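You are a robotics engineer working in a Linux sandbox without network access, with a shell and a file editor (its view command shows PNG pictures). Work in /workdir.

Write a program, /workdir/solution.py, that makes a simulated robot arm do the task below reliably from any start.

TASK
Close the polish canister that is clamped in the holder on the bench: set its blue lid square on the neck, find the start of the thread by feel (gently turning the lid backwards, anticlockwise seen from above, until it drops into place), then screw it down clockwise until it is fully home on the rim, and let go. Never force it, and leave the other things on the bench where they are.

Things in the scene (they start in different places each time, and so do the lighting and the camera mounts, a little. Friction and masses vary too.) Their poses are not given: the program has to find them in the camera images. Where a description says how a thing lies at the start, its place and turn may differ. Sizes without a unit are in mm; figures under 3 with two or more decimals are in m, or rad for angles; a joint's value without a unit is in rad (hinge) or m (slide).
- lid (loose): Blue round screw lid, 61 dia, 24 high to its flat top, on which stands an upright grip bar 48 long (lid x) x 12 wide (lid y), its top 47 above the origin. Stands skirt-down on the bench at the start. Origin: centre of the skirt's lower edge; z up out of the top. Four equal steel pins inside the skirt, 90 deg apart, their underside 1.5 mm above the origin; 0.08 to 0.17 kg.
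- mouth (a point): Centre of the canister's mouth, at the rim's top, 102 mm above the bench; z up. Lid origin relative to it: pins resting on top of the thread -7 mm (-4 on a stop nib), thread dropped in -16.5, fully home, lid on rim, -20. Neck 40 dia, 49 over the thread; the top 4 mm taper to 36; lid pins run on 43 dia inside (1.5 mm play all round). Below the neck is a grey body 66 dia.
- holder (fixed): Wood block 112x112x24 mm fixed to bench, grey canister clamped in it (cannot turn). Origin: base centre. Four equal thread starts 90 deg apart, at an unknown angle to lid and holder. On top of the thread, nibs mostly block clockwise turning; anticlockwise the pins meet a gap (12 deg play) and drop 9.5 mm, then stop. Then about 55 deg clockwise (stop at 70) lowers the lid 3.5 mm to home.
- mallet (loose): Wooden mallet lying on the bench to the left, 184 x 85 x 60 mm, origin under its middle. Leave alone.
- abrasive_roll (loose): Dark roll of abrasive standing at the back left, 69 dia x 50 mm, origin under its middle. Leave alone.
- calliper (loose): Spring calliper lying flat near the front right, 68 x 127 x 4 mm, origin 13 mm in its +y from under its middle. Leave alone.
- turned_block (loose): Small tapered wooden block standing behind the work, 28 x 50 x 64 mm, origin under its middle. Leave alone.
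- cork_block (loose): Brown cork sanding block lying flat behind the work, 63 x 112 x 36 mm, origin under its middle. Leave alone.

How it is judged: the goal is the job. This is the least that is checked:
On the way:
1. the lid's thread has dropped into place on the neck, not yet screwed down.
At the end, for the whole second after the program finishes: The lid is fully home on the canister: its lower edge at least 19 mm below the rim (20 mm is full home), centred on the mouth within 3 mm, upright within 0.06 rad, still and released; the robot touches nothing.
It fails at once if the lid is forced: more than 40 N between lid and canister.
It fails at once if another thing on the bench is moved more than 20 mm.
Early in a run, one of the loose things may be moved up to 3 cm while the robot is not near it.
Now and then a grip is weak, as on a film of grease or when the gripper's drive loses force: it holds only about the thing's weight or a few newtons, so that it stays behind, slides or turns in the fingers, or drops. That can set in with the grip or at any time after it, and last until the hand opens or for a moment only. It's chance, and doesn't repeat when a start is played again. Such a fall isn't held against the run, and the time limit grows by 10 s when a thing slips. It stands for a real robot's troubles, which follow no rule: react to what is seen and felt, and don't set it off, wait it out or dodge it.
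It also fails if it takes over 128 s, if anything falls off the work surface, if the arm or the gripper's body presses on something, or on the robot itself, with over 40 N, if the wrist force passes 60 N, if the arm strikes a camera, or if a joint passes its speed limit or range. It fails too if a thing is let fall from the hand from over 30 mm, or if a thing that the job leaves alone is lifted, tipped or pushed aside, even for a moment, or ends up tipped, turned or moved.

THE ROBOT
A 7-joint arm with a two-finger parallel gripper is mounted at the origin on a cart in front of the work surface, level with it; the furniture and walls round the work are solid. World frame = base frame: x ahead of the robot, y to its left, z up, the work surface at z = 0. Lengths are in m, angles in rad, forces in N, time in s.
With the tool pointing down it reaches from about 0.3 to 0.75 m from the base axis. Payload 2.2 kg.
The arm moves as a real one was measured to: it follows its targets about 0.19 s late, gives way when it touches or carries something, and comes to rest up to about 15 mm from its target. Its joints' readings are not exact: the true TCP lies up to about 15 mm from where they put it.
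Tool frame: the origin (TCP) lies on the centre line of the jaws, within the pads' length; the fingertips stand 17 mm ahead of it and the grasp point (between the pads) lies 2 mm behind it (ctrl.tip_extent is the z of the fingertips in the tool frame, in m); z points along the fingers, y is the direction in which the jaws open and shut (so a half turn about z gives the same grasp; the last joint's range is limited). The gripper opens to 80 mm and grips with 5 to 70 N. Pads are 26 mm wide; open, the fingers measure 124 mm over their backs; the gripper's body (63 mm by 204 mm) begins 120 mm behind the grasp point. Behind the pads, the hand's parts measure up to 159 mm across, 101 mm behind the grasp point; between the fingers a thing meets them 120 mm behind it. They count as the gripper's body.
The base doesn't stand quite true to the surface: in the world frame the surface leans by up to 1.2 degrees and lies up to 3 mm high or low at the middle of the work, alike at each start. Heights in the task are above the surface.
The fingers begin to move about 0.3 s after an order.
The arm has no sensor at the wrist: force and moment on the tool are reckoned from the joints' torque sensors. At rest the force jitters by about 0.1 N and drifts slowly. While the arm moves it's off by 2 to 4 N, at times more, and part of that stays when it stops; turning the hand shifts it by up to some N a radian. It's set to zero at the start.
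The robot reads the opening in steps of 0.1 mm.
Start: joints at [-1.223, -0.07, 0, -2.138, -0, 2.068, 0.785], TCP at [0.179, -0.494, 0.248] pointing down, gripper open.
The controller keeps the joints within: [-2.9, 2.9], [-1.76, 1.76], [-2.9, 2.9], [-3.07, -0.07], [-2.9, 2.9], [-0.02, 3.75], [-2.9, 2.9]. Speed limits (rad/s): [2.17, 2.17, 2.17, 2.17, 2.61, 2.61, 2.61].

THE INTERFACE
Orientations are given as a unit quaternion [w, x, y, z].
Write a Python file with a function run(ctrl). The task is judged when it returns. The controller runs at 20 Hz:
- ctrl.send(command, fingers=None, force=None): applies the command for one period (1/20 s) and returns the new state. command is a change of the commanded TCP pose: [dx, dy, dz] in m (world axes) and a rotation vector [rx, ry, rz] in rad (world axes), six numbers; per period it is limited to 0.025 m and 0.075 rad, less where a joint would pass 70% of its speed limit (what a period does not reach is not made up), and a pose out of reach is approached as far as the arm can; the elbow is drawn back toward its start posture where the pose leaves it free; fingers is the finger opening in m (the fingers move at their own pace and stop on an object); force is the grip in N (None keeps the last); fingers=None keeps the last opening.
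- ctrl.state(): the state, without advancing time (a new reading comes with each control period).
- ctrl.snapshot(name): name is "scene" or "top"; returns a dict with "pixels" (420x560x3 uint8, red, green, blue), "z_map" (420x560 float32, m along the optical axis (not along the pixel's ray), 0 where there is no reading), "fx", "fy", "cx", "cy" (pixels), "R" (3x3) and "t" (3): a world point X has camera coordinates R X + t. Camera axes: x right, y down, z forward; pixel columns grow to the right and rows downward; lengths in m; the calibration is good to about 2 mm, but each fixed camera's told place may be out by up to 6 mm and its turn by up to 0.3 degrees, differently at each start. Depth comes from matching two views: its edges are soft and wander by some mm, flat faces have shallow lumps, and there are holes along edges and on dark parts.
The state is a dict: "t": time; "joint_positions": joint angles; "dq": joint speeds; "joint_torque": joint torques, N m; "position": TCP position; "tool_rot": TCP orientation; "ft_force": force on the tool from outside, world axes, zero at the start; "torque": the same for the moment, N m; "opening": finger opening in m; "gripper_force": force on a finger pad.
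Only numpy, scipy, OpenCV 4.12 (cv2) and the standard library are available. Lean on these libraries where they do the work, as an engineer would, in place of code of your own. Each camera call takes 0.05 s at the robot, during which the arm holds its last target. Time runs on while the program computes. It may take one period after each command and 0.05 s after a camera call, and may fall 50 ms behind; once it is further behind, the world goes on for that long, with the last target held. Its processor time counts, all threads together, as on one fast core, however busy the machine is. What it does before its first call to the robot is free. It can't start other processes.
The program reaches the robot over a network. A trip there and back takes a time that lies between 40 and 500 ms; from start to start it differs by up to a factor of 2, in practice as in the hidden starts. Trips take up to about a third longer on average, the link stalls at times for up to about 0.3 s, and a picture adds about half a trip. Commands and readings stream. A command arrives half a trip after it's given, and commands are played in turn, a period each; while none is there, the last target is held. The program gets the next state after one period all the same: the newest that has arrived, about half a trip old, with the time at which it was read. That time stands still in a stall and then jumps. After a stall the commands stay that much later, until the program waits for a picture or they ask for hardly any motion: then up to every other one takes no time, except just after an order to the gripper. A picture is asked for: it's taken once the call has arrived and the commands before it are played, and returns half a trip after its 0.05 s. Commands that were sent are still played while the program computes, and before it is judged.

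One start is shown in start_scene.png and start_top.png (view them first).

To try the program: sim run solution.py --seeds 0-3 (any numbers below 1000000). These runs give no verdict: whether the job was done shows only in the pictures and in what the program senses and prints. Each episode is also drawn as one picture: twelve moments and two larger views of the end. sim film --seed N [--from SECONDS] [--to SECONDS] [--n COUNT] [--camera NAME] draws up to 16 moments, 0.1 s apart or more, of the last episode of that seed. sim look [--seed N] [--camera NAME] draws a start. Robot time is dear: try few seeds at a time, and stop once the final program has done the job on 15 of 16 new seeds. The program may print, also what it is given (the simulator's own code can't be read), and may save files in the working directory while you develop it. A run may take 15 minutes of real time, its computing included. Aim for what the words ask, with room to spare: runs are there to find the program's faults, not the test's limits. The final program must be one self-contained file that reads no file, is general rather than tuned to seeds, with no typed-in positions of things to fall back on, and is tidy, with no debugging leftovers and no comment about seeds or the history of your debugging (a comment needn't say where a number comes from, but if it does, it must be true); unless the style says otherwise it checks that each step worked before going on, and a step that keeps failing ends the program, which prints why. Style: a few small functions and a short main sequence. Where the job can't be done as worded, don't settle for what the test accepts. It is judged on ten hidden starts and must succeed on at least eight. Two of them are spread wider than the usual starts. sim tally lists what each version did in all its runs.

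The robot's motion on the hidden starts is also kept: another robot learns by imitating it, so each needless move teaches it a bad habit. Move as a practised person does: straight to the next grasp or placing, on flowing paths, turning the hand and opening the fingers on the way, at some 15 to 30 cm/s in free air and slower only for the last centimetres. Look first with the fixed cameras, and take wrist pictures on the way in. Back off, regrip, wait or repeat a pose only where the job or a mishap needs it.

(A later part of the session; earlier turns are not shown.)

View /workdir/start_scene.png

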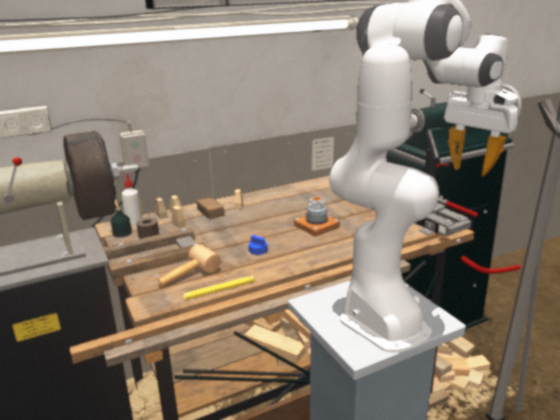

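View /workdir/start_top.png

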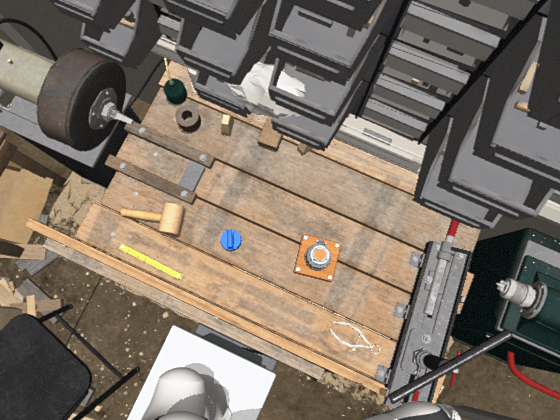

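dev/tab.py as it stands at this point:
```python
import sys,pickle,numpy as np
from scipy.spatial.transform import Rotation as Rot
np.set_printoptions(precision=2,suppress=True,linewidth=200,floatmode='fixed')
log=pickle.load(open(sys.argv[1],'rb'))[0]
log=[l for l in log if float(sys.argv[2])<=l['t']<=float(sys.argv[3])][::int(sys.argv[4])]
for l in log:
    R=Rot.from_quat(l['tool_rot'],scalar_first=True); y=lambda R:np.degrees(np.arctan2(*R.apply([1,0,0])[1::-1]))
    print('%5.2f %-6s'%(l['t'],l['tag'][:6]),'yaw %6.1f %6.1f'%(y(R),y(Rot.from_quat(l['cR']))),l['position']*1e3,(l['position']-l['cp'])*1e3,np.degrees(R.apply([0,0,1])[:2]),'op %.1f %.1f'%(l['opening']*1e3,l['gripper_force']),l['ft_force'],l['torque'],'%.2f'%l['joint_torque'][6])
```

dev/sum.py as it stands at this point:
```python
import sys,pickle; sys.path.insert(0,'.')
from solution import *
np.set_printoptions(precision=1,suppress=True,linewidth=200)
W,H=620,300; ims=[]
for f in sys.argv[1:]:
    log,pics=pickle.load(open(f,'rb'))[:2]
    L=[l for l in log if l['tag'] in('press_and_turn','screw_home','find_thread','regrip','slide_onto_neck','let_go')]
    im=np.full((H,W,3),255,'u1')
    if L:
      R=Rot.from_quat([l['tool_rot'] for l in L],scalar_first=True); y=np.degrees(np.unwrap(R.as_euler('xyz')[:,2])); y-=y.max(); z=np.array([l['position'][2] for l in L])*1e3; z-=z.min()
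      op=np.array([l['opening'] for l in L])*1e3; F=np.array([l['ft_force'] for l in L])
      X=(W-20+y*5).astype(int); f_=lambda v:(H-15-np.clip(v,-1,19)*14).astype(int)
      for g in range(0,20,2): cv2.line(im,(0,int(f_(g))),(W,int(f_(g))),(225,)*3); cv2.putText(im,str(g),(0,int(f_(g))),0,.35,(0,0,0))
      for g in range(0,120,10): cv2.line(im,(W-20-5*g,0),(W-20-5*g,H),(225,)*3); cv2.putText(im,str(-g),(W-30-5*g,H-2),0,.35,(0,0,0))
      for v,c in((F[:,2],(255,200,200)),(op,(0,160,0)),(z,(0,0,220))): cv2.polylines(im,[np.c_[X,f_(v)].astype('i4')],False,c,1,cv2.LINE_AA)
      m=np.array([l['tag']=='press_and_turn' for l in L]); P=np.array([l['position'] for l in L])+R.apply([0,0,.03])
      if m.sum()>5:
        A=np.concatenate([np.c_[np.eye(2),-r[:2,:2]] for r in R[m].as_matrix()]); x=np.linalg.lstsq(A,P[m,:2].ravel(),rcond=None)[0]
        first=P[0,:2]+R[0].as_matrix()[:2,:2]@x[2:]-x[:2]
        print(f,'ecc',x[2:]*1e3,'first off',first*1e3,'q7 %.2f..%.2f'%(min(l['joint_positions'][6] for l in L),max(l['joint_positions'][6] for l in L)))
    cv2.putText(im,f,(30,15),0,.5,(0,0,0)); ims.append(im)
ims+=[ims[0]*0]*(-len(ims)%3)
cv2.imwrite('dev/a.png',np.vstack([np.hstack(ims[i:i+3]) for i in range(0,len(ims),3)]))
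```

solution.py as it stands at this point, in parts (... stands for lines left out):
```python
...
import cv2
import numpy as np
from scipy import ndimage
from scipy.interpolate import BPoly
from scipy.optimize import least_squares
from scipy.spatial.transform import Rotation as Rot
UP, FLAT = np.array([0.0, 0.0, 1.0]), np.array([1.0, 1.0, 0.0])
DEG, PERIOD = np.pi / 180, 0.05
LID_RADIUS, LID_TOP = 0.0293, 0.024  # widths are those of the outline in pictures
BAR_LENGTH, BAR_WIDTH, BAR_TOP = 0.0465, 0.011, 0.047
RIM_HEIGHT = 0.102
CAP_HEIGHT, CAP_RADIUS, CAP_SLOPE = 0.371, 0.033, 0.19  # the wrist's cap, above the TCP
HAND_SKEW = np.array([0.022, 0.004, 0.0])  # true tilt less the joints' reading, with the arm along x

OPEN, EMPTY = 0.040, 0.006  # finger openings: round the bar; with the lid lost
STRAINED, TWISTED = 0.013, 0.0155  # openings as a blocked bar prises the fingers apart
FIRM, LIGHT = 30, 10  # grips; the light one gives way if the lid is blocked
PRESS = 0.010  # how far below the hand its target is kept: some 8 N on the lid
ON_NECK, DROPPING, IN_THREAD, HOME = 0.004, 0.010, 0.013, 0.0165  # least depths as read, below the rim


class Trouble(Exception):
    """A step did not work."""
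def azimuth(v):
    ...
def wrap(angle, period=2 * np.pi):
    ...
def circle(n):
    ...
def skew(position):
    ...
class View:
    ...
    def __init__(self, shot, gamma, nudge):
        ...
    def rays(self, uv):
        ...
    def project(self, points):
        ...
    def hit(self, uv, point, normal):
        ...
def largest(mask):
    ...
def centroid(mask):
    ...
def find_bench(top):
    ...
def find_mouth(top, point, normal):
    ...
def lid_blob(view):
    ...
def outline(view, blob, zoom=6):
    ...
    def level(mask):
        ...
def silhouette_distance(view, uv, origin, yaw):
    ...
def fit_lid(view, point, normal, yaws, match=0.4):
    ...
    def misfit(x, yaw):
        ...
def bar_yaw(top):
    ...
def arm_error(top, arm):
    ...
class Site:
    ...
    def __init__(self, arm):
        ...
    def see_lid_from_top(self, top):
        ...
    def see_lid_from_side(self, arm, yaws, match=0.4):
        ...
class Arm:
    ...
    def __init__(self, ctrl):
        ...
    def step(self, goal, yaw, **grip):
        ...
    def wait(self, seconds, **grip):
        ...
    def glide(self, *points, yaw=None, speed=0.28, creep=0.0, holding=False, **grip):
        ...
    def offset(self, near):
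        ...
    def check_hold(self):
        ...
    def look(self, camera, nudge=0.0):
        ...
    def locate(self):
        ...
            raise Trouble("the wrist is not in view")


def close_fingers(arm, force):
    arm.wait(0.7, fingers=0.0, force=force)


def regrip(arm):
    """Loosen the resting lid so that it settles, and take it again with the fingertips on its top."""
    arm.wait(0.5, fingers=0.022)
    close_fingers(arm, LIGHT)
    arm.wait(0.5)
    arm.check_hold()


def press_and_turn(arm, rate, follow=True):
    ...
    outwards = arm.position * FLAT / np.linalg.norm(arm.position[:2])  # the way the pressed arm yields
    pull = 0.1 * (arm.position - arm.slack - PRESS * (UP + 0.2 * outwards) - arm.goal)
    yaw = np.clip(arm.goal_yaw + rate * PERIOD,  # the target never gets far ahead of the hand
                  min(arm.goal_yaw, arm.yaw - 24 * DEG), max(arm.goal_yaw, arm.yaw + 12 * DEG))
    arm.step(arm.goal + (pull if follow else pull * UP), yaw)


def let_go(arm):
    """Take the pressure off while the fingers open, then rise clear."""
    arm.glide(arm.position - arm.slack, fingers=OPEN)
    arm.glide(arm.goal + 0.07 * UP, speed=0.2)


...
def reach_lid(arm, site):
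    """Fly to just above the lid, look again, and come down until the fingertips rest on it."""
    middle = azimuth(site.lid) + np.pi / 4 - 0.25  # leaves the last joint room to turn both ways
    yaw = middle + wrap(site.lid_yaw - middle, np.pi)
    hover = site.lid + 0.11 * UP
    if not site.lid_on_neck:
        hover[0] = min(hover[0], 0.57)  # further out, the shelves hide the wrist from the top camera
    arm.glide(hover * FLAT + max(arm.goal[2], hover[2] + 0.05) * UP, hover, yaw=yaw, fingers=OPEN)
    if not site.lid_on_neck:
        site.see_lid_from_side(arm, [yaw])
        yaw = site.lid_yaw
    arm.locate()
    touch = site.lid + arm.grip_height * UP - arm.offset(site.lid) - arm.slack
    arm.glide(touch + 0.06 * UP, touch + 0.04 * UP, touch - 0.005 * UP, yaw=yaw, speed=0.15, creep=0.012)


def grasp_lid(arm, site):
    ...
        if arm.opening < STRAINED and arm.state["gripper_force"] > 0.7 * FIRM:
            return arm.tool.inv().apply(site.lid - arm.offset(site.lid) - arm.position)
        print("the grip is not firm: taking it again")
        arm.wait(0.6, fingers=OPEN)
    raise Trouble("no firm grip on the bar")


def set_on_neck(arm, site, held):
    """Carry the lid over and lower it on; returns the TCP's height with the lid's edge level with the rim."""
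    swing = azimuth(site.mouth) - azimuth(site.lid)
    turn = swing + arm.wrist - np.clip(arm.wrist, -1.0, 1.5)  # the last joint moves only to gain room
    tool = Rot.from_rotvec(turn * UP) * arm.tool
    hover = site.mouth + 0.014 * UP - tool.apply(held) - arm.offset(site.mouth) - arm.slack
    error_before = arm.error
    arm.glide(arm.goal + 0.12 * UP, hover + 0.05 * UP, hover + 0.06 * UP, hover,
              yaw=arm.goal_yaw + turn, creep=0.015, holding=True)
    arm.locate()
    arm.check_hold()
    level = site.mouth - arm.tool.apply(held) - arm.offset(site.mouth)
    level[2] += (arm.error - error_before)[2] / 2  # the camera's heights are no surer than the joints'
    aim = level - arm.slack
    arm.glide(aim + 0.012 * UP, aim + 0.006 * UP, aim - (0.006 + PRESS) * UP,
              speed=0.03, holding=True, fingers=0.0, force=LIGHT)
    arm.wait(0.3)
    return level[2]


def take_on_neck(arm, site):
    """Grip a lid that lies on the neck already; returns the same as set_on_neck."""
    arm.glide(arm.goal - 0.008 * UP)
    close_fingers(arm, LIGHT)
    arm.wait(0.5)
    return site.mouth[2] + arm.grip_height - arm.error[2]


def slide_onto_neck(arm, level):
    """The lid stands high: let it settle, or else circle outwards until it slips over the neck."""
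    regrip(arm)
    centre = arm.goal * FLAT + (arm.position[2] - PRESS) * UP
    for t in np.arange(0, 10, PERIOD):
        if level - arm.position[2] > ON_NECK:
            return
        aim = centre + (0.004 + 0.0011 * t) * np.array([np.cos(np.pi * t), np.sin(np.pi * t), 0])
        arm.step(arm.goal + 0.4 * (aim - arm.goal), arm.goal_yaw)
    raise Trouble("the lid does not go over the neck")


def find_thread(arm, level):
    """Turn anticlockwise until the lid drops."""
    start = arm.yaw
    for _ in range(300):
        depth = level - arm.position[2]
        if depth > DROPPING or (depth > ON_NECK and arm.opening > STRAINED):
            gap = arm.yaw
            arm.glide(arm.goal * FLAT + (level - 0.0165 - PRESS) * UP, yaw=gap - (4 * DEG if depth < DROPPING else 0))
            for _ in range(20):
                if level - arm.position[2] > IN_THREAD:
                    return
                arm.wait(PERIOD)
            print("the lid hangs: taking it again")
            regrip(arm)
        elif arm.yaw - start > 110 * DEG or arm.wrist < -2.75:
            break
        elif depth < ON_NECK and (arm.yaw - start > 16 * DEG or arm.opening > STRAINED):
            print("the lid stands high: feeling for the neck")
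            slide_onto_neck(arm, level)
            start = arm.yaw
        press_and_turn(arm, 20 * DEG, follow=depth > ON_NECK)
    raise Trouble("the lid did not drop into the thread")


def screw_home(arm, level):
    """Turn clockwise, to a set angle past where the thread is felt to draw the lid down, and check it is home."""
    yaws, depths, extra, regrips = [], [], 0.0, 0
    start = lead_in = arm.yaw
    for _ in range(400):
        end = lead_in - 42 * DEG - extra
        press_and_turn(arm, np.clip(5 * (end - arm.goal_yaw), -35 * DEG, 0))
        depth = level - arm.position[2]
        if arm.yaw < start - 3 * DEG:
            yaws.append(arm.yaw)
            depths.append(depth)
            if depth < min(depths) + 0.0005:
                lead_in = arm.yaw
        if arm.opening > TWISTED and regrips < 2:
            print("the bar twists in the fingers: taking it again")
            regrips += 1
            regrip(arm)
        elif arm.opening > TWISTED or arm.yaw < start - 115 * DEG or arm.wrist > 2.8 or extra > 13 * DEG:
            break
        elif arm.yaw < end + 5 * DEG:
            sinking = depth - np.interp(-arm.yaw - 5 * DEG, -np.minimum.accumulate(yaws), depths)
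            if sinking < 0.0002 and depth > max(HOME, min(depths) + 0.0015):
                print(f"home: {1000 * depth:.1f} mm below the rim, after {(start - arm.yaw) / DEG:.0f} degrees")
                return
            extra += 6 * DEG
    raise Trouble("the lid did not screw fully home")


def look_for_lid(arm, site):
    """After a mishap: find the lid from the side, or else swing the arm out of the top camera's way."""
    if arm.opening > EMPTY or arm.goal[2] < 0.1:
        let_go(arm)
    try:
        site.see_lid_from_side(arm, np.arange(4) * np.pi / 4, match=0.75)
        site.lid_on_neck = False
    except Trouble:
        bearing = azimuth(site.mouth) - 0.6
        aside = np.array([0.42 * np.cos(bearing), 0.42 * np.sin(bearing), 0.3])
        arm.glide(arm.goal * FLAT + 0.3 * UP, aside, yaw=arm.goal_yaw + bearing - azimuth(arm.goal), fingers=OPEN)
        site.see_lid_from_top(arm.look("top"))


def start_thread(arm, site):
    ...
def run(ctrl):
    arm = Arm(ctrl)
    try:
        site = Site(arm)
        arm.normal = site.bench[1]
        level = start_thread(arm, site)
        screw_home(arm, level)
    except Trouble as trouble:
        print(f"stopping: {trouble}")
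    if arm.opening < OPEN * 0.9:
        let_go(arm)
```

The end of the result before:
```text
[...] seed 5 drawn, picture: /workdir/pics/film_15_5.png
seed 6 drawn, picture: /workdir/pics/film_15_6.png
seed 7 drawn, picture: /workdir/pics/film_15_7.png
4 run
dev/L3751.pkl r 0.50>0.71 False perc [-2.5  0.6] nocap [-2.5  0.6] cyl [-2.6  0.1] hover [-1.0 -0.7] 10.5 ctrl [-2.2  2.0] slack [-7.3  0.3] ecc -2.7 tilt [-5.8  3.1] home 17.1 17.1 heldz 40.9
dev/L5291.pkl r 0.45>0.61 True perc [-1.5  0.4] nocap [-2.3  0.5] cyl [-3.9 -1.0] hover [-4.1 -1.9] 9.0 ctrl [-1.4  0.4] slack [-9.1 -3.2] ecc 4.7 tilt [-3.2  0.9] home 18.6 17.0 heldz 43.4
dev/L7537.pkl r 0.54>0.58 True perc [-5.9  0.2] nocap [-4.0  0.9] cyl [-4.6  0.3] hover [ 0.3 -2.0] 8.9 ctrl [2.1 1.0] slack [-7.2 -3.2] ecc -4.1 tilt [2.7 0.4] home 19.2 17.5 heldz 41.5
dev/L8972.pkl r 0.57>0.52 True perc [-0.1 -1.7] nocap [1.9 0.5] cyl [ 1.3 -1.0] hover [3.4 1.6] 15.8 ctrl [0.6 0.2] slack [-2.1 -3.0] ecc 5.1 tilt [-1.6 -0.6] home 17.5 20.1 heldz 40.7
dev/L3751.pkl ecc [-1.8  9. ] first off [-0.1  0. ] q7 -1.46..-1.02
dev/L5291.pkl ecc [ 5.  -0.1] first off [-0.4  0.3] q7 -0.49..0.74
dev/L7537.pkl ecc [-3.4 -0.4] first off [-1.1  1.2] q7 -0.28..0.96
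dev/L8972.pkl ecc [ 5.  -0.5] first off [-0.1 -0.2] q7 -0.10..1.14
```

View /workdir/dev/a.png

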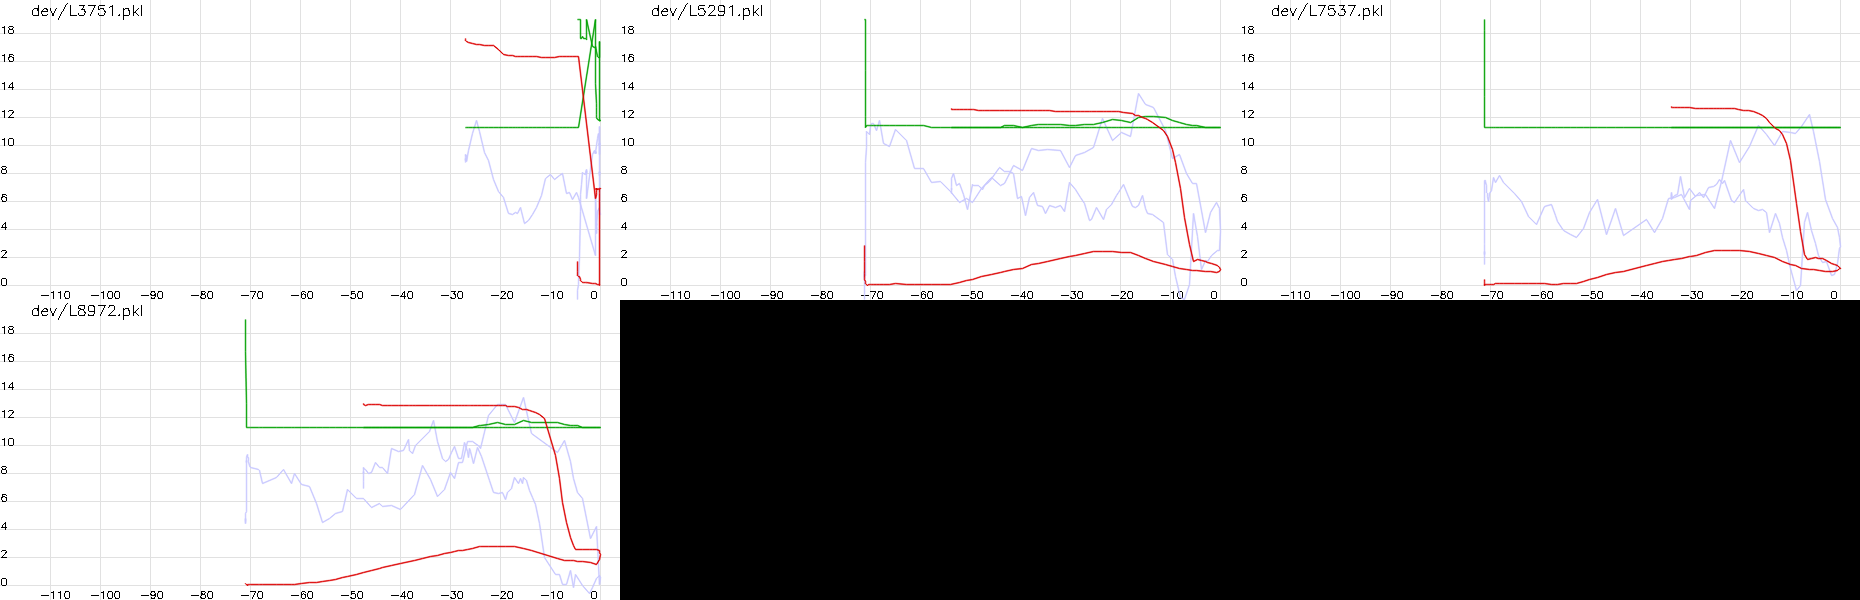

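```bash
cd /workdir; python3 dev/plot.py dev/L3751.pkl 9 99 dev/c0.png; python3 dev/plot.py dev/L7537.pkl 0 99 dev/c1.png; python3 dev/tab.py dev/L3751.pkl 11 25 4; sim film --seed 5 --from 12 --to 26 --n 12
```

View /workdir/dev/c1.png

View /workdir/pics/film_15_5.png

```text
11.49 set_on yaw   84.8   84.3 [ 688.32 -216.22  153.01] [-5.39 -0.29 -3.59] [ 0.15 -0.37] op 10.0 30.2 [ 2.00 -5.86 -1.67] [-1.91 -0.69  1.24] 1.54
11.69 set_on yaw   84.8   84.3 [ 688.36 -216.09  153.00] [-5.83 -0.32 -2.09] [ 0.16 -0.35] op 10.0 30.2 [ 1.93 -5.60 -1.23] [-1.84 -0.64  1.18] 1.50
11.89 set_on yaw   84.9   84.3 [ 688.42 -215.95  153.02] [-6.24 -0.34  3.07] [ 0.16 -0.35] op 11.1 11.1 [ 1.17 -5.92 -1.54] [-1.93 -0.42  1.16] 1.50
12.09 set_on yaw   84.9   84.3 [ 688.58 -215.44  152.95] [-6.21  0.13  9.04] [ 0.18 -0.26] op 11.1 11.1 [ 1.46 -5.92 -1.69] [-1.94 -0.52  1.20] 1.48
12.28 set_on yaw   84.9   84.3 [ 688.61 -214.44  151.88] [-6.21  1.12 14.00] [ 0.16 -0.03] op 11.1 11.1 [ 1.15 -7.18 -1.21] [-2.37 -0.34  1.39] 1.80
12.47 set_on yaw   84.9   84.3 [ 687.91 -213.37  147.63] [-6.92  2.18 15.77] [-0.08  0.26] op 11.1 11.1 [ 2.56 -5.10 -0.91] [-1.77 -0.75  1.16] 1.52
12.69 set_on yaw   84.9   84.3 [ 688.69 -213.17  144.09] [-6.14  2.39 16.67] [-0.03  0.42] op 11.3 11.3 [-0.37 -6.63  4.83] [-2.43  0.53  1.26] 1.68
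12.89 set_on yaw   84.8   84.3 [ 689.46 -213.18  143.72] [-5.37  2.37 17.16] [0.14 0.55] op 11.3 11.6 [-1.79 -5.51  7.10] [-2.11  1.01  0.99] 1.37
13.07 set_on yaw   84.8   84.3 [ 690.34 -213.25  143.26] [-4.49  2.30 16.71] [0.30 0.56] op 11.3 11.9 [-1.74 -5.21  8.53] [-1.99  0.86  1.00] 1.38
13.24 press_ yaw   84.8   86.3 [ 690.67 -213.24  143.02] [-4.16  2.32 15.23] [0.34 0.55] op 11.3 12.0 [-2.41 -5.72  8.94] [-2.10  0.97  1.10] 1.50
13.47 press_ yaw   84.8   90.3 [ 690.71 -213.23  142.94] [-4.12  2.33 13.37] [0.35 0.54] op 11.3 12.1 [-2.37 -5.98  9.03] [-2.14  0.92  1.15] 1.60
13.69 press_ yaw   84.8   94.3 [ 690.74 -213.21  142.88] [-4.09  2.35 12.15] [0.35 0.54] op 11.3 12.1 [-2.59 -6.00  9.31] [-2.13  0.94  1.16] 1.48
13.88 press_ yaw   85.4   97.0 [ 690.71 -213.04  142.72] [-4.12  2.51 11.27] [0.26 0.34] op 11.3 12.2 [-1.62 -6.33  9.61] [-2.28  0.69  1.23] 0.80
14.07 press_ yaw   88.5   99.6 [ 690.51 -213.39  142.54] [-4.32  2.16 10.69] [0.19 0.18] op 11.3 12.0 [-1.46 -6.47  9.49] [-2.40  0.77  1.21] 0.77
14.28 press_ yaw   92.3  103.3 [ 690.88 -214.62  141.84] [-3.95  0.94  9.79] [0.28 0.09] op 11.3 11.4 [ 1.33 -4.66  6.26] [-1.72 -0.21  0.91] 0.54
14.47 press_ yaw   95.2  106.6 [ 690.69 -215.13  141.75] [-4.14  0.42  9.79] [0.26 0.08] op 11.3 11.3 [-0.49 -5.33  5.12] [-1.89  0.27  0.85] 0.38
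14.69 press_ yaw   98.2  109.4 [ 690.67 -215.14  141.70] [-4.16  0.42  9.82] [0.24 0.03] op 11.3 11.2 [-0.61 -5.46  5.00] [-1.98  0.37  0.81] 0.39
14.89 regrip yaw  101.7  111.9 [ 690.73 -214.92  141.69] [-4.10  0.64  9.85] [0.24 0.03] op 11.3 11.1 [-0.57 -4.08  7.93] [-1.89  0.72  0.61] 0.12
15.09 regrip yaw  104.9  111.9 [ 690.78 -214.77  141.70] [-4.05  0.79  9.86] [0.25 0.06] op 11.3 11.0 [-1.49 -4.57  6.54] [-1.90  0.75  0.61] 0.20
15.26 regrip yaw  107.2  111.9 [ 690.81 -214.69  141.72] [-4.02  0.86  9.89] [0.25 0.05] op 11.3 11.0 [-1.83 -3.61  6.28] [-1.55  0.81  0.44] 0.02
15.47 close_ yaw  109.9  111.9 [ 690.80 -214.73  141.69] [-4.03  0.83  9.86] [0.25 0.06] op 11.3 10.9 [-0.75 -4.10  5.08] [-1.49  0.30  0.67] 0.29
15.65 close_ yaw  110.5  111.9 [ 690.84 -214.28  140.67] [-3.99  1.28  8.84] [0.22 0.10] op 16.0 0.0 [ 2.28 -5.45  1.26] [-1.96 -0.64  1.00] 0.66
15.87 close_ yaw  110.7  111.9 [ 690.06 -213.76  132.91] [-4.77  1.79  1.08] [-0.15  0.24] op 21.9 0.1 [ 2.02 -3.69  2.23] [-1.63 -0.37  0.76] 0.38
16.07 regrip yaw  110.8  111.9 [ 690.04 -213.74  131.56] [-4.79  1.81 -0.27] [-0.19  0.25] op 21.9 0.2 [ 0.96 -4.46  2.11] [-1.83 -0.09  0.71] 0.26
16.25 regrip yaw  110.9  111.9 [ 689.82 -214.95  132.00] [-5.01  0.61  0.17] [-0.16  0.22] op 12.6 9.1 [-0.37 -5.21  3.76] [-1.60  0.02  1.16] 0.79
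16.43 regrip yaw  111.0  111.9 [ 689.92 -215.20  132.25] [-4.91  0.35  0.42] [-0.14  0.21] op 11.9 9.3 [-0.69 -5.15  3.86] [-1.62  0.15  1.10] 0.69
16.68 find_t yaw  111.0  112.7 [ 689.92 -215.21  132.27] [-4.91  0.35  2.63] [-0.13  0.21] op 11.9 9.3 [-0.62 -5.05  4.04] [-1.60  0.14  1.10] 0.71
16.87 find_t yaw  111.0  111.4 [ 689.92 -215.23  132.26] [-4.91  0.33 13.00] [-0.14  0.21] op 11.9 9.3 [-0.93 -5.14  4.37] [-1.69  0.25  1.08] 0.69
17.10 find_t yaw  111.2  111.0 [ 689.92 -215.24  132.26] [-4.91  0.32 16.21] [-0.13  0.21] op 11.8 9.3 [-1.22 -4.86  5.22] [-1.70  0.43  1.08] 0.60
17.24 find_t yaw  111.6  111.0 [ 689.92 -215.23  132.27] [-4.91  0.32 16.22] [-0.13  0.21] op 11.7 9.3 [-0.90 -3.94  5.06] [-1.41  0.32  1.00] 0.65
17.49 find_t yaw  111.6  111.0 [ 689.77 -215.33  131.96] [-5.06  0.23 15.90] [-0.16  0.21] op 11.7 9.4 [-0.76 -3.31  8.08] [-1.13  0.24  0.96] 1.20
17.68 find_t yaw  111.6  111.0 [ 689.75 -215.36  131.95] [-5.08  0.20 15.89] [-0.16  0.21] op 11.7 9.4 [-0.67 -3.20  7.96] [-1.07  0.19  0.96] 1.23
17.89 find_t yaw  111.6  111.0 [ 689.75 -215.38  131.95] [-5.08  0.18 15.89] [-0.16  0.21] op 11.7 9.4 [-0.68 -3.17  7.81] [-1.04  0.17  0.97] 1.19
18.09 regrip yaw  111.6  111.0 [ 689.75 -215.38  131.95] [-5.08  0.18 15.90] [-0.16  0.21] op 11.7 9.4 [-0.55 -3.25  7.85] [-1.05  0.15  0.98] 1.20
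18.22 regrip yaw  111.6  111.0 [ 689.74 -215.40  131.95] [-5.09  0.16 15.89] [-0.16  0.21] op 11.7 9.4 [-0.82 -3.18  7.86] [-1.05  0.23  0.96] 1.24
18.48 regrip yaw  111.6  111.0 [ 689.74 -215.41  131.94] [-5.09  0.15 15.89] [-0.16  0.21] op 11.7 9.4 [-0.68 -3.07  7.88] [-1.01  0.19  0.96] 1.18
18.69 close_ yaw  111.6  111.0 [ 689.74 -215.42  131.94] [-5.10  0.14 15.89] [-0.16  0.21] op 11.7 9.4 [-0.79 -2.93  7.93] [-1.00  0.23  0.94] 1.17
18.88 close_ yaw  111.6  111.0 [ 691.03 -215.85  125.01] [-3.80 -0.30  8.95] [-0.06  0.19] op 21.1 9.4 [ 0.12 -4.65 16.56] [-1.70  0.22  1.14] 1.35
19.09 close_ yaw  111.6  111.0 [ 691.51 -216.15  125.56] [-3.32 -0.59  9.51] [0.04 0.15] op 21.9 3.0 [ 0.32 -4.94  7.27] [-1.93  0.09  0.96] 1.20
19.28 regrip yaw  111.5  111.0 [ 691.02 -216.61  125.41] [-3.81 -1.06  9.36] [-0.03  0.14] op 17.4 8.6 [-5.84 -4.79 11.29] [-1.83  1.94  1.21] 1.30
19.48 regrip yaw  111.5  111.0 [ 690.46 -217.27  125.43] [-4.37 -1.72  9.37] [-0.10  0.12] op 16.2 10.8 [-1.07 -4.73  9.91] [-1.71  0.41  1.34] 1.48
19.69 regrip yaw  111.5  111.0 [ 690.45 -217.28  125.42] [-4.38 -1.73  9.37] [-0.10  0.12] op 16.2 10.8 [-1.04 -4.70  9.99] [-1.71  0.39  1.37] 1.52
19.84 find_t yaw  111.5  111.9 [ 690.45 -217.29  125.42] [-4.29 -1.64  9.43] [-0.10  0.12] op 16.2 10.8 [-1.08 -4.68 10.03] [-1.72  0.39  1.37] 1.47
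20.06 find_t yaw  111.5  111.6 [ 690.45 -217.29  125.42] [-4.29 -1.64  9.38] [-0.10  0.12] op 16.2 10.8 [-0.99 -4.64  9.94] [-1.71  0.38  1.37] 1.52
20.27 press_ yaw  111.5  109.7 [ 690.45 -217.29  125.43] [-4.20 -1.56  9.44] [-0.10  0.12] op 16.2 10.8 [-0.98 -4.55 10.06] [-1.71  0.39  1.36] 1.06
20.42 regrip yaw  111.5  109.7 [ 690.45 -217.29  125.42] [-4.20 -1.56  9.43] [-0.10  0.12] op 16.2 10.8 [-1.08 -4.68 10.05] [-1.70  0.40  1.35] 1.10
20.64 regrip yaw  111.5  109.7 [ 690.45 -217.29  125.43] [-4.21 -1.56  9.44] [-0.10  0.12] op 16.2 10.8 [-0.96 -4.65 10.07] [-1.72  0.38  1.37] 1.27
20.89 close_ yaw  111.0  109.7 [ 690.43 -217.36  125.44] [-4.22 -1.62  9.45] [-0.12  0.06] op 16.4 11.4 [-1.39 -4.66 10.65] [-1.80  0.57  1.37] 1.74
21.09 close_ yaw  110.8  109.7 [ 690.75 -217.36  125.52] [-3.90 -1.63  9.53] [-0.07  0.03] op 21.6 2.8 [ 2.09 -5.74  7.17] [-2.10 -0.49  1.31] 1.67
21.24 close_ yaw  110.7  109.7 [ 690.79 -217.37  125.53] [-3.87 -1.64  9.54] [-0.06  0.03] op 21.9 2.7 [ 2.56 -5.97  7.52] [-2.27 -0.56  1.43] 1.76
21.48 close_ yaw  110.6  109.7 [ 690.86 -217.38  125.56] [-3.79 -1.64  9.57] [-0.05  0.02] op 20.4 2.9 [ 3.23 -5.46  7.32] [-2.12 -0.77  1.40] 1.81
21.68 regrip yaw  110.6  109.7 [ 690.75 -217.68  125.50] [-3.91 -1.95  9.51] [-0.05 -0.00] op 16.9 10.2 [-0.79 -5.31  9.47] [-1.88  0.32  1.58] 1.84
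21.89 regrip yaw  110.6  109.7 [ 690.74 -217.69  125.50] [-3.91 -1.96  9.51] [-0.05 -0.00] op 16.9 10.2 [-0.79 -5.24  9.39] [-1.84  0.32  1.57] 1.78
22.09 regrip yaw  110.6  108.0 [ 690.75 -217.68  125.50] [-3.86 -1.83  9.56] [-0.05 -0.00] op 16.9 10.2 [-0.70 -5.23  9.39] [-1.85  0.31  1.57] 1.81
22.27 regrip yaw  110.6  108.0 [ 690.75 -217.68  125.51] [-3.86 -1.83  9.57] [-0.05 -0.00] op 16.9 10.2 [-0.81 -5.22  9.44] [-1.82  0.31  1.57] 1.85
22.44 regrip yaw  110.6  108.0 [ 690.73 -217.74  125.50] [-3.87 -1.89  9.56] [-0.05 -0.01] op 16.9 10.3 [-0.87 -4.97  9.62] [-1.76  0.35  1.57] 2.08
22.68 close_ yaw  109.5  108.0 [ 690.74 -217.72  125.51] [-3.86 -1.87  9.57] [-0.07 -0.08] op 17.2 11.2 [-2.80 -3.87  9.72] [-1.33  0.89  1.23] 1.54
22.88 close_ yaw  109.1  108.0 [ 690.77 -217.81  125.54] [-3.84 -1.96  9.60] [-0.07 -0.09] op 21.8 3.0 [ 0.75 -4.42  6.21] [-1.50 -0.25  1.00] 1.43
23.02 close_ yaw  109.0  108.0 [ 690.76 -217.82  125.53] [-3.84 -1.97  9.59] [-0.07 -0.09] op 21.9 3.0 [ 0.66 -4.48  6.38] [-1.52 -0.17  0.99] 1.37
23.29 regrip yaw  108.9  108.0 [ 690.87 -217.82  125.57] [-3.73 -1.97  9.63] [-0.05 -0.10] op 19.3 4.5 [-0.13 -4.29  6.20] [-1.45  0.06  0.88] 1.24
23.46 regrip yaw  108.9  108.0 [ 690.84 -217.94  125.56] [-3.77 -2.09  9.62] [-0.05 -0.10] op 17.5 10.1 [-2.22 -4.02  8.15] [-1.40  0.69  1.00] 1.26
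23.69 regrip yaw  108.9  108.0 [ 690.84 -217.92  125.56] [-3.76 -2.07  9.62] [-0.05 -0.10] op 17.5 10.1 [-2.18 -4.14  8.11] [-1.42  0.70  1.01] 1.25
23.85 let_go yaw  108.9  106.2 [ 690.84 -217.92  125.56] [-3.87 -1.80  8.86] [-0.05 -0.10] op 17.5 10.1 [-2.17 -4.30  8.03] [-1.44  0.69  1.02] 1.31
24.09 let_go yaw  108.9  106.2 [ 690.84 -217.92  125.56] [-5.00 -0.57  2.09] [-0.05 -0.10] op 17.5 10.1 [-2.26 -4.26  8.07] [-1.45  0.70  1.02] 1.29
24.27 let_go yaw  108.3  106.2 [ 690.83 -217.96  125.56] [-5.36 -0.23 -0.37] [-0.06 -0.11] op 17.6 10.9 [-1.83 -5.27  7.97] [-1.67  0.48  1.32] 1.68
24.44 let_go yaw  107.7  106.2 [ 690.85 -218.06  125.75] [ -5.33  -0.33 -20.17] [-0.05 -0.14] op 17.6 10.5 [-2.59 -3.56  6.09] [-1.05  0.64  1.00] 1.37
24.68 let_go yaw  107.3  106.2 [ 690.75 -219.16  126.04] [ -5.44  -1.43 -57.54] [-0.03 -0.20] op 36.4 0.5 [ 1.05 -5.34  0.27] [-1.67 -0.45  0.95] 1.36
24.88 let_go yaw  107.2  106.2 [ 691.55 -219.69  127.10] [ -4.64  -1.96 -68.46] [ 0.09 -0.25] op 39.9 0.0 [ 1.54 -5.52 -2.89] [-1.51 -0.82  1.00] 1.35
picture: /workdir/pics/part_1_5.png
```

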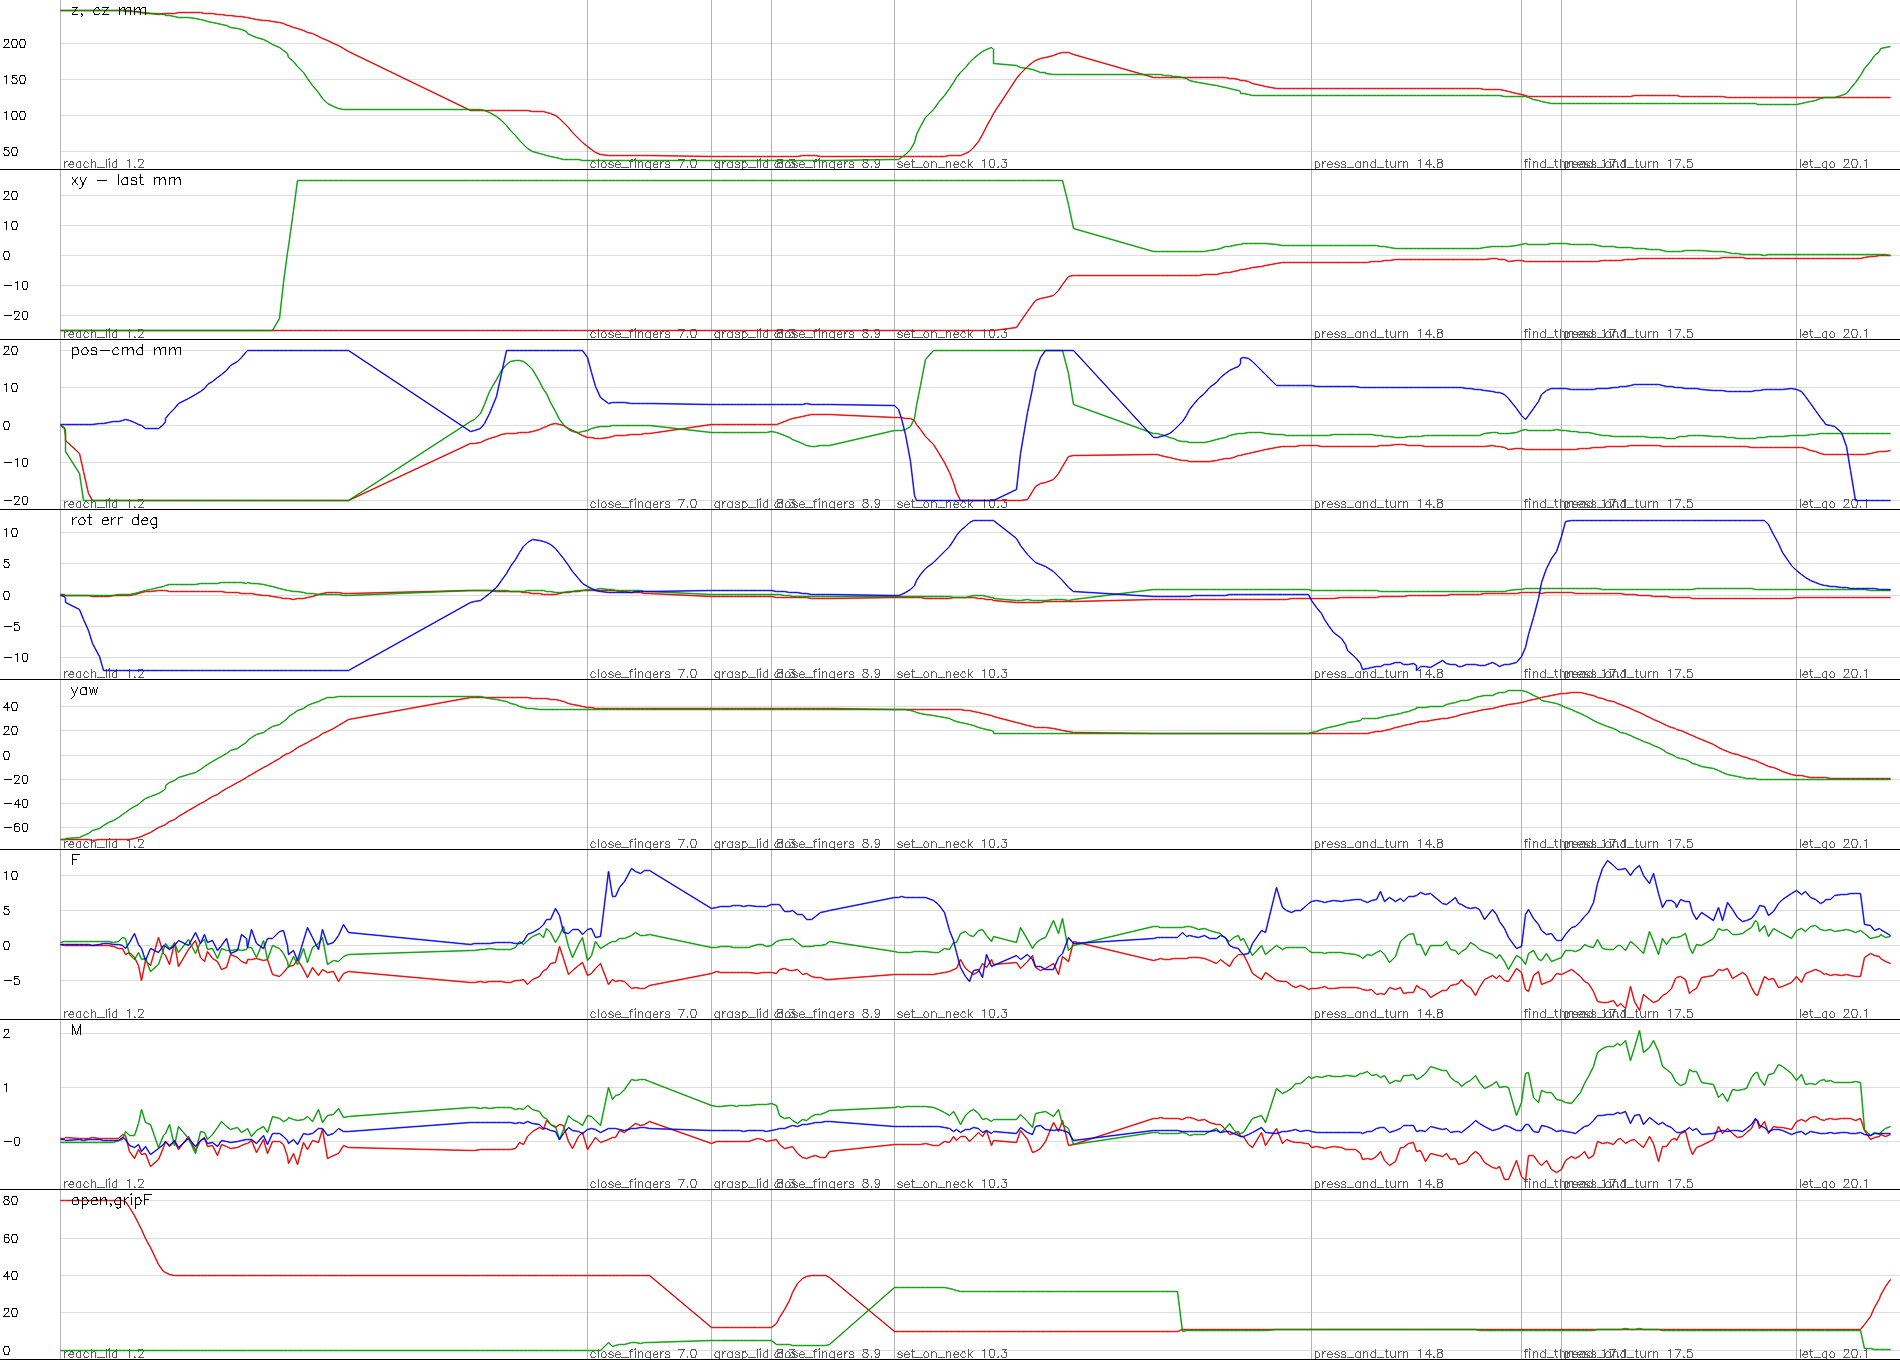

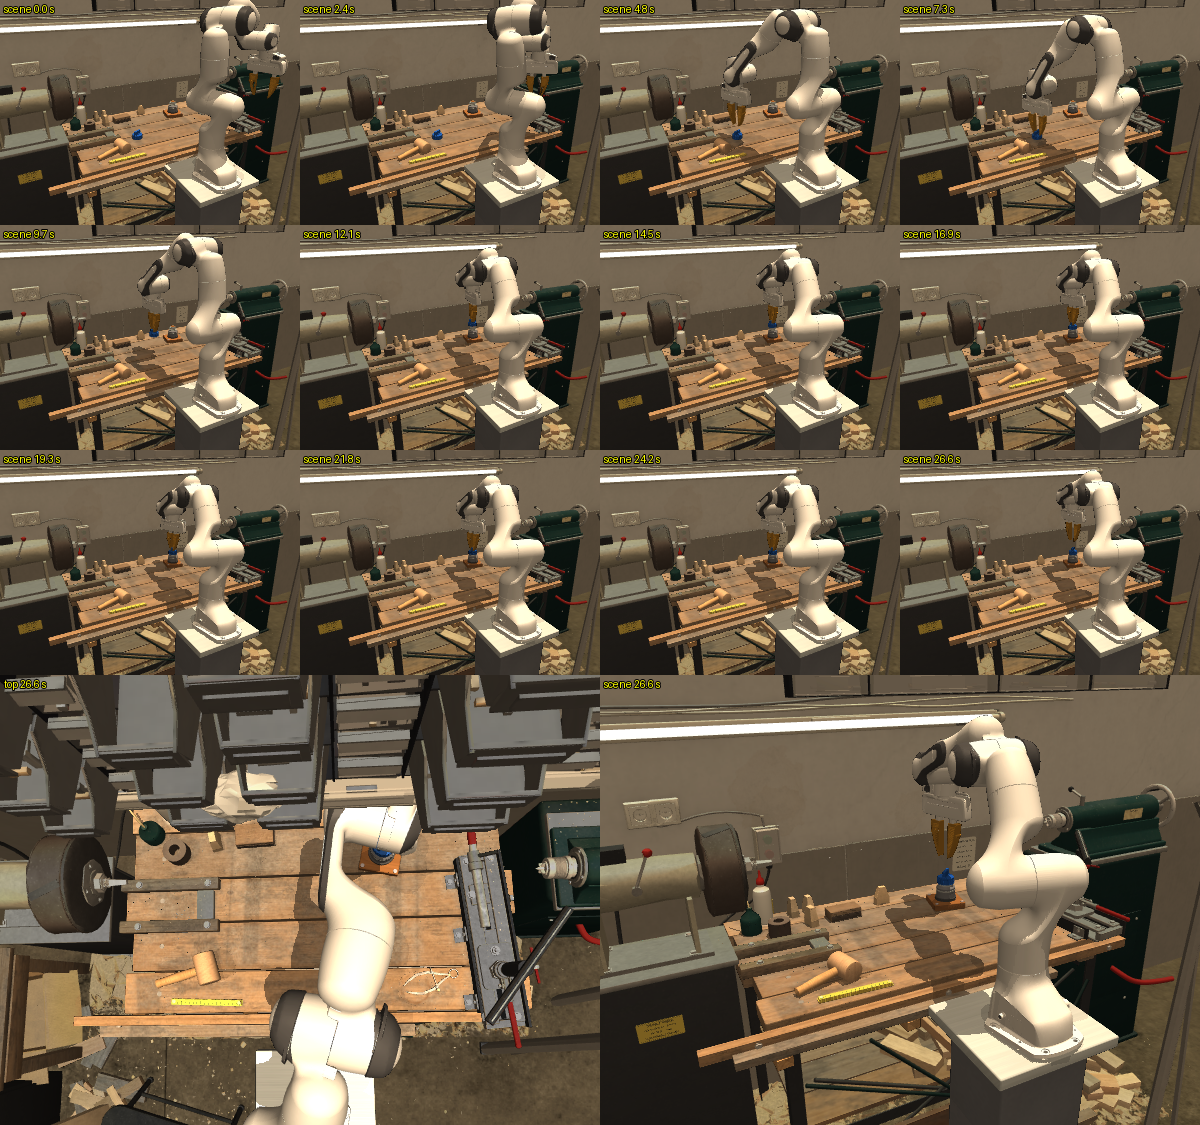

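```bash
cd /workdir; python3 - <<'E'
s=open('solution.py').read()
def rep(a,b):
    global s
    assert s.count(a)==1,a
    s=s.replace(a,b)
def block(a,b,new):
    global s
    i=s.index(a); j=s.index(b,i) if b else len(s); s=s[:i]+new+s[j:]
rep("FIRM, LIGHT = 30, 10  # grips; the light one gives way if the lid is blocked","FIRM, MEDIUM, LIGHT = 30, 18, 10  # grips to carry, screw and feel; the last two give way if the lid is blocked")
block('def regrip(arm)','def let_go','''def press_and_turn(arm, rate, press=PRESS, follow=True):
    """One period of turning under light pressure; with follow, the hand goes with the lid sideways."""
    arm.check_hold()
    outwards = arm.position * FLAT / np.linalg.norm(arm.position[:2])  # the way the pressed arm yields
    pull = 0.1 * (arm.position - arm.slack - press * (UP + 0.2 * outwards) - arm.goal)
    yaw = np.clip(arm.goal_yaw + rate * PERIOD,  # the target never gets far ahead of the hand
                  min(arm.goal_yaw, arm.yaw - 24 * DEG), max(arm.goal_yaw, arm.yaw + 12 * DEG))
    arm.step(arm.goal + (pull if follow else pull * UP), yaw)


def regrip(arm, force, yaw):
    """Loosen the resting lid so that it settles, follow it down with the fingertips, and take it again."""
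    loose = arm.opening + 0.012
    arm.glide(arm.goal, yaw=yaw, fingers=loose)
    for _ in range(50):
        if arm.opening > loose - 0.001 and arm.state["gripper_force"] > 1:
            break
        press_and_turn(arm, 0, follow=False)
    close_fingers(arm, force)
    arm.wait(0.5)


''')
rep("touch - 0.005 * UP","touch - 0.004 * UP")
rep("    aim = level - arm.slack\n","    aim = level - arm.slack + 0.001 * np.sign(swing) * np.array([0, 1, 0])  # the swing's overshoot eases off\n")
rep("    regrip(arm)\n    centre","    regrip(arm, LIGHT, arm.yaw)\n    centre")
block('def find_thread','def look_for_lid','''def sink_into_gap(arm, level):
    """Stop turning, ease off the gap's wall if the lid has met it, and follow the lid down."""
    yaw = arm.yaw - (6 * DEG if arm.opening > STRAINED else 0)
    arm.glide(arm.goal * FLAT + (level - HOME - PRESS) * UP, yaw=yaw)
    for _ in range(20):
        if level - arm.position[2] > IN_THREAD:
            return True
        arm.wait(PERIOD)
    print("the lid hangs: taking it again")
    regrip(arm, LIGHT, yaw)
    return level - arm.position[2] > IN_THREAD


def find_thread(arm, level):
    """Turn anticlockwise until the lid drops."""
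    start, deadline = arm.yaw, arm.state["t"] + 25
    while arm.yaw - start < 110 * DEG and arm.wrist > -2.75 and arm.state["t"] < deadline:
        depth, turned, blocked = level - arm.position[2], arm.yaw - start, arm.opening > STRAINED
        if depth > DROPPING or (blocked and depth > ON_NECK):
            if sink_into_gap(arm, level):
                return
        elif blocked or (turned > 2 * DEG and depth < ON_NECK * min(turned / (16 * DEG), 1)):  # allow for a nib
            print("the lid stands high: feeling for the neck")
            slide_onto_neck(arm, level)
            start = arm.yaw
        press_and_turn(arm, 20 * DEG, follow=depth > ON_NECK)
    raise Trouble("the lid did not drop into the thread")


def screw_home(arm, level):
    """Turn clockwise to a set angle past where the thread begins to draw the lid down; check that it is home."""
    yaws, depths, extra, regrips = [], [], 0.0, 0
    start = lead_in = arm.yaw
    arm.wait(PERIOD, fingers=0.0, force=MEDIUM)
    for _ in range(400):
        end = lead_in - 42 * DEG - extra
        press_and_turn(arm, np.clip(5 * (end - arm.goal_yaw), -35 * DEG, 0), press=0.8 * PRESS)
        depth = level - arm.position[2]
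        if arm.yaw < start - 3 * DEG:
            yaws.append(arm.yaw)
            depths.append(depth)
            if depth < min(depths) + 0.0005:
                lead_in = arm.yaw
        arrived = arm.yaw < end + 5 * DEG
        if regrips > 2 or extra > 13 * DEG or arm.yaw < start - 115 * DEG or arm.wrist > 2.8:
            break
        if depths and arm.opening > (STRAINED if arrived else TWISTED):
            print("the bar twists in the fingers: taking it again")
            regrips += 1
            regrip(arm, MEDIUM, arm.yaw + 10 * DEG)
        elif arrived:
            sinking = depth - np.interp(-arm.yaw - 5 * DEG, -np.minimum.accumulate(yaws), depths)
            if sinking < 0.0002 and depth > max(HOME, min(depths) + 0.0015):
                print(f"home: {1000 * depth:.1f} mm below the rim as read, {1000 * (depth - min(depths)):.1f} mm "
                      f"of it over the last {(yaws[np.argmin(depths)] - arm.yaw) / DEG:.0f} degrees")
                return
            extra += 6 * DEG
    raise Trouble("the lid did not screw fully home")


''')
open('solution.py','w').write(s)
E
sed -i "s/'find_thread','regrip'/'sink_into_gap','regrip'/" dev/sum.py
cat > dev/inj.py <<'E'

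# ---- fault injection (test only)
_send=_Rec.send
def _inj(s,cmd,**k):
    tag=_Rec.tag(s); s.n=getattr(s,'n',{}); s.n[tag]=s.n.get(tag,0)+1; n=s.n[tag]
    if MODE=='drop' and tag=='set_on_neck':
        if n==N: k=dict(k,fingers=.0135)
        if n==N+6: k=dict(k,fingers=0.)
    if MODE=='weak' and tag=='screw_home' and n==1: k=dict(k,force=5)
    st=s.c.send(cmd,**k); s.p=s.p+cmd[:3]; s.R=Rot.from_rotvec(cmd[3:])*s.R
    s.log.append(dict(st,cp=s.p,cR=s.R.as_quat(),tag=tag,k=k)); return st
_Rec.send=_inj
_fm=find_mouth
def find_mouth(*a): return _fm(*a)+OFF
E
mk(){ (cat solution.py dev/rec.py; echo "MODE='$2';N=$3;OFF=np.array($4)*1e-3"; cat dev/inj.py) > dev/$1.py; }
mv dev/L*.pkl dev/old
mk x1 weak 0 [0,0,0]; mk x2 drop 12 [0,0,0]; mk x3 none 0 [-5,5,0]
sim run dev/x1.py --seeds 5;  sim run dev/x2.py --seeds 8;  sim run dev/x3.py --seeds 9;  python3 dev/sum.py dev/L*.pkl
```

View /workdir/dev/a.png

```text
seed 5: ran (24.25 s, 0.07 s of it while the program computed)
  peaks (forces smoothed over 0.04 s; joint_speed as a share of its limit): {'wrist_N': 10.21, 'joint_speed': 0.42}
  printed:
    the lid stands high: feeling for the neck
    home: 16.7 mm below the rim as read, 2.1 mm of it over the last 44 degrees
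    dev/L3751.pkl
seed 5 drawn, picture: /workdir/pics/film_16_5.png
1 run
seed 8: ran (32.32 s, 0.13 s of it while the program computed)
  peaks (forces smoothed over 0.04 s; joint_speed as a share of its limit): {'wrist_N': 12.45, 'joint_speed': 0.36}
  printed:
    try 1: the lid is not in the fingers
    home: 20.4 mm below the rim as read, 2.7 mm of it over the last 46 degrees
    dev/L2198.pkl
seed 8 drawn, picture: /workdir/pics/film_17_8.png
1 run
seed 9: ran (19.58 s, 0.08 s of it while the program computed)
  peaks (forces smoothed over 0.04 s; joint_speed as a share of its limit): {'wrist_N': 8.18, 'joint_speed': 0.3}
  printed:
    home: 20.4 mm below the rim as read, 2.9 mm of it over the last 44 degrees
    dev/L4825.pkl
seed 9 drawn, picture: /workdir/pics/film_18_9.png
1 run
dev/L2198.pkl ecc [ 3.6 -3. ] first off [-0.5 -0.3] q7 -1.74..-0.46
dev/L3751.pkl ecc [-0.7 -0.9] first off [-0.3  3.5] q7 -1.64..-0.42
dev/L4825.pkl ecc [-3.1  0.1] first off [-2.7  0.2] q7 -1.45..-0.27
```

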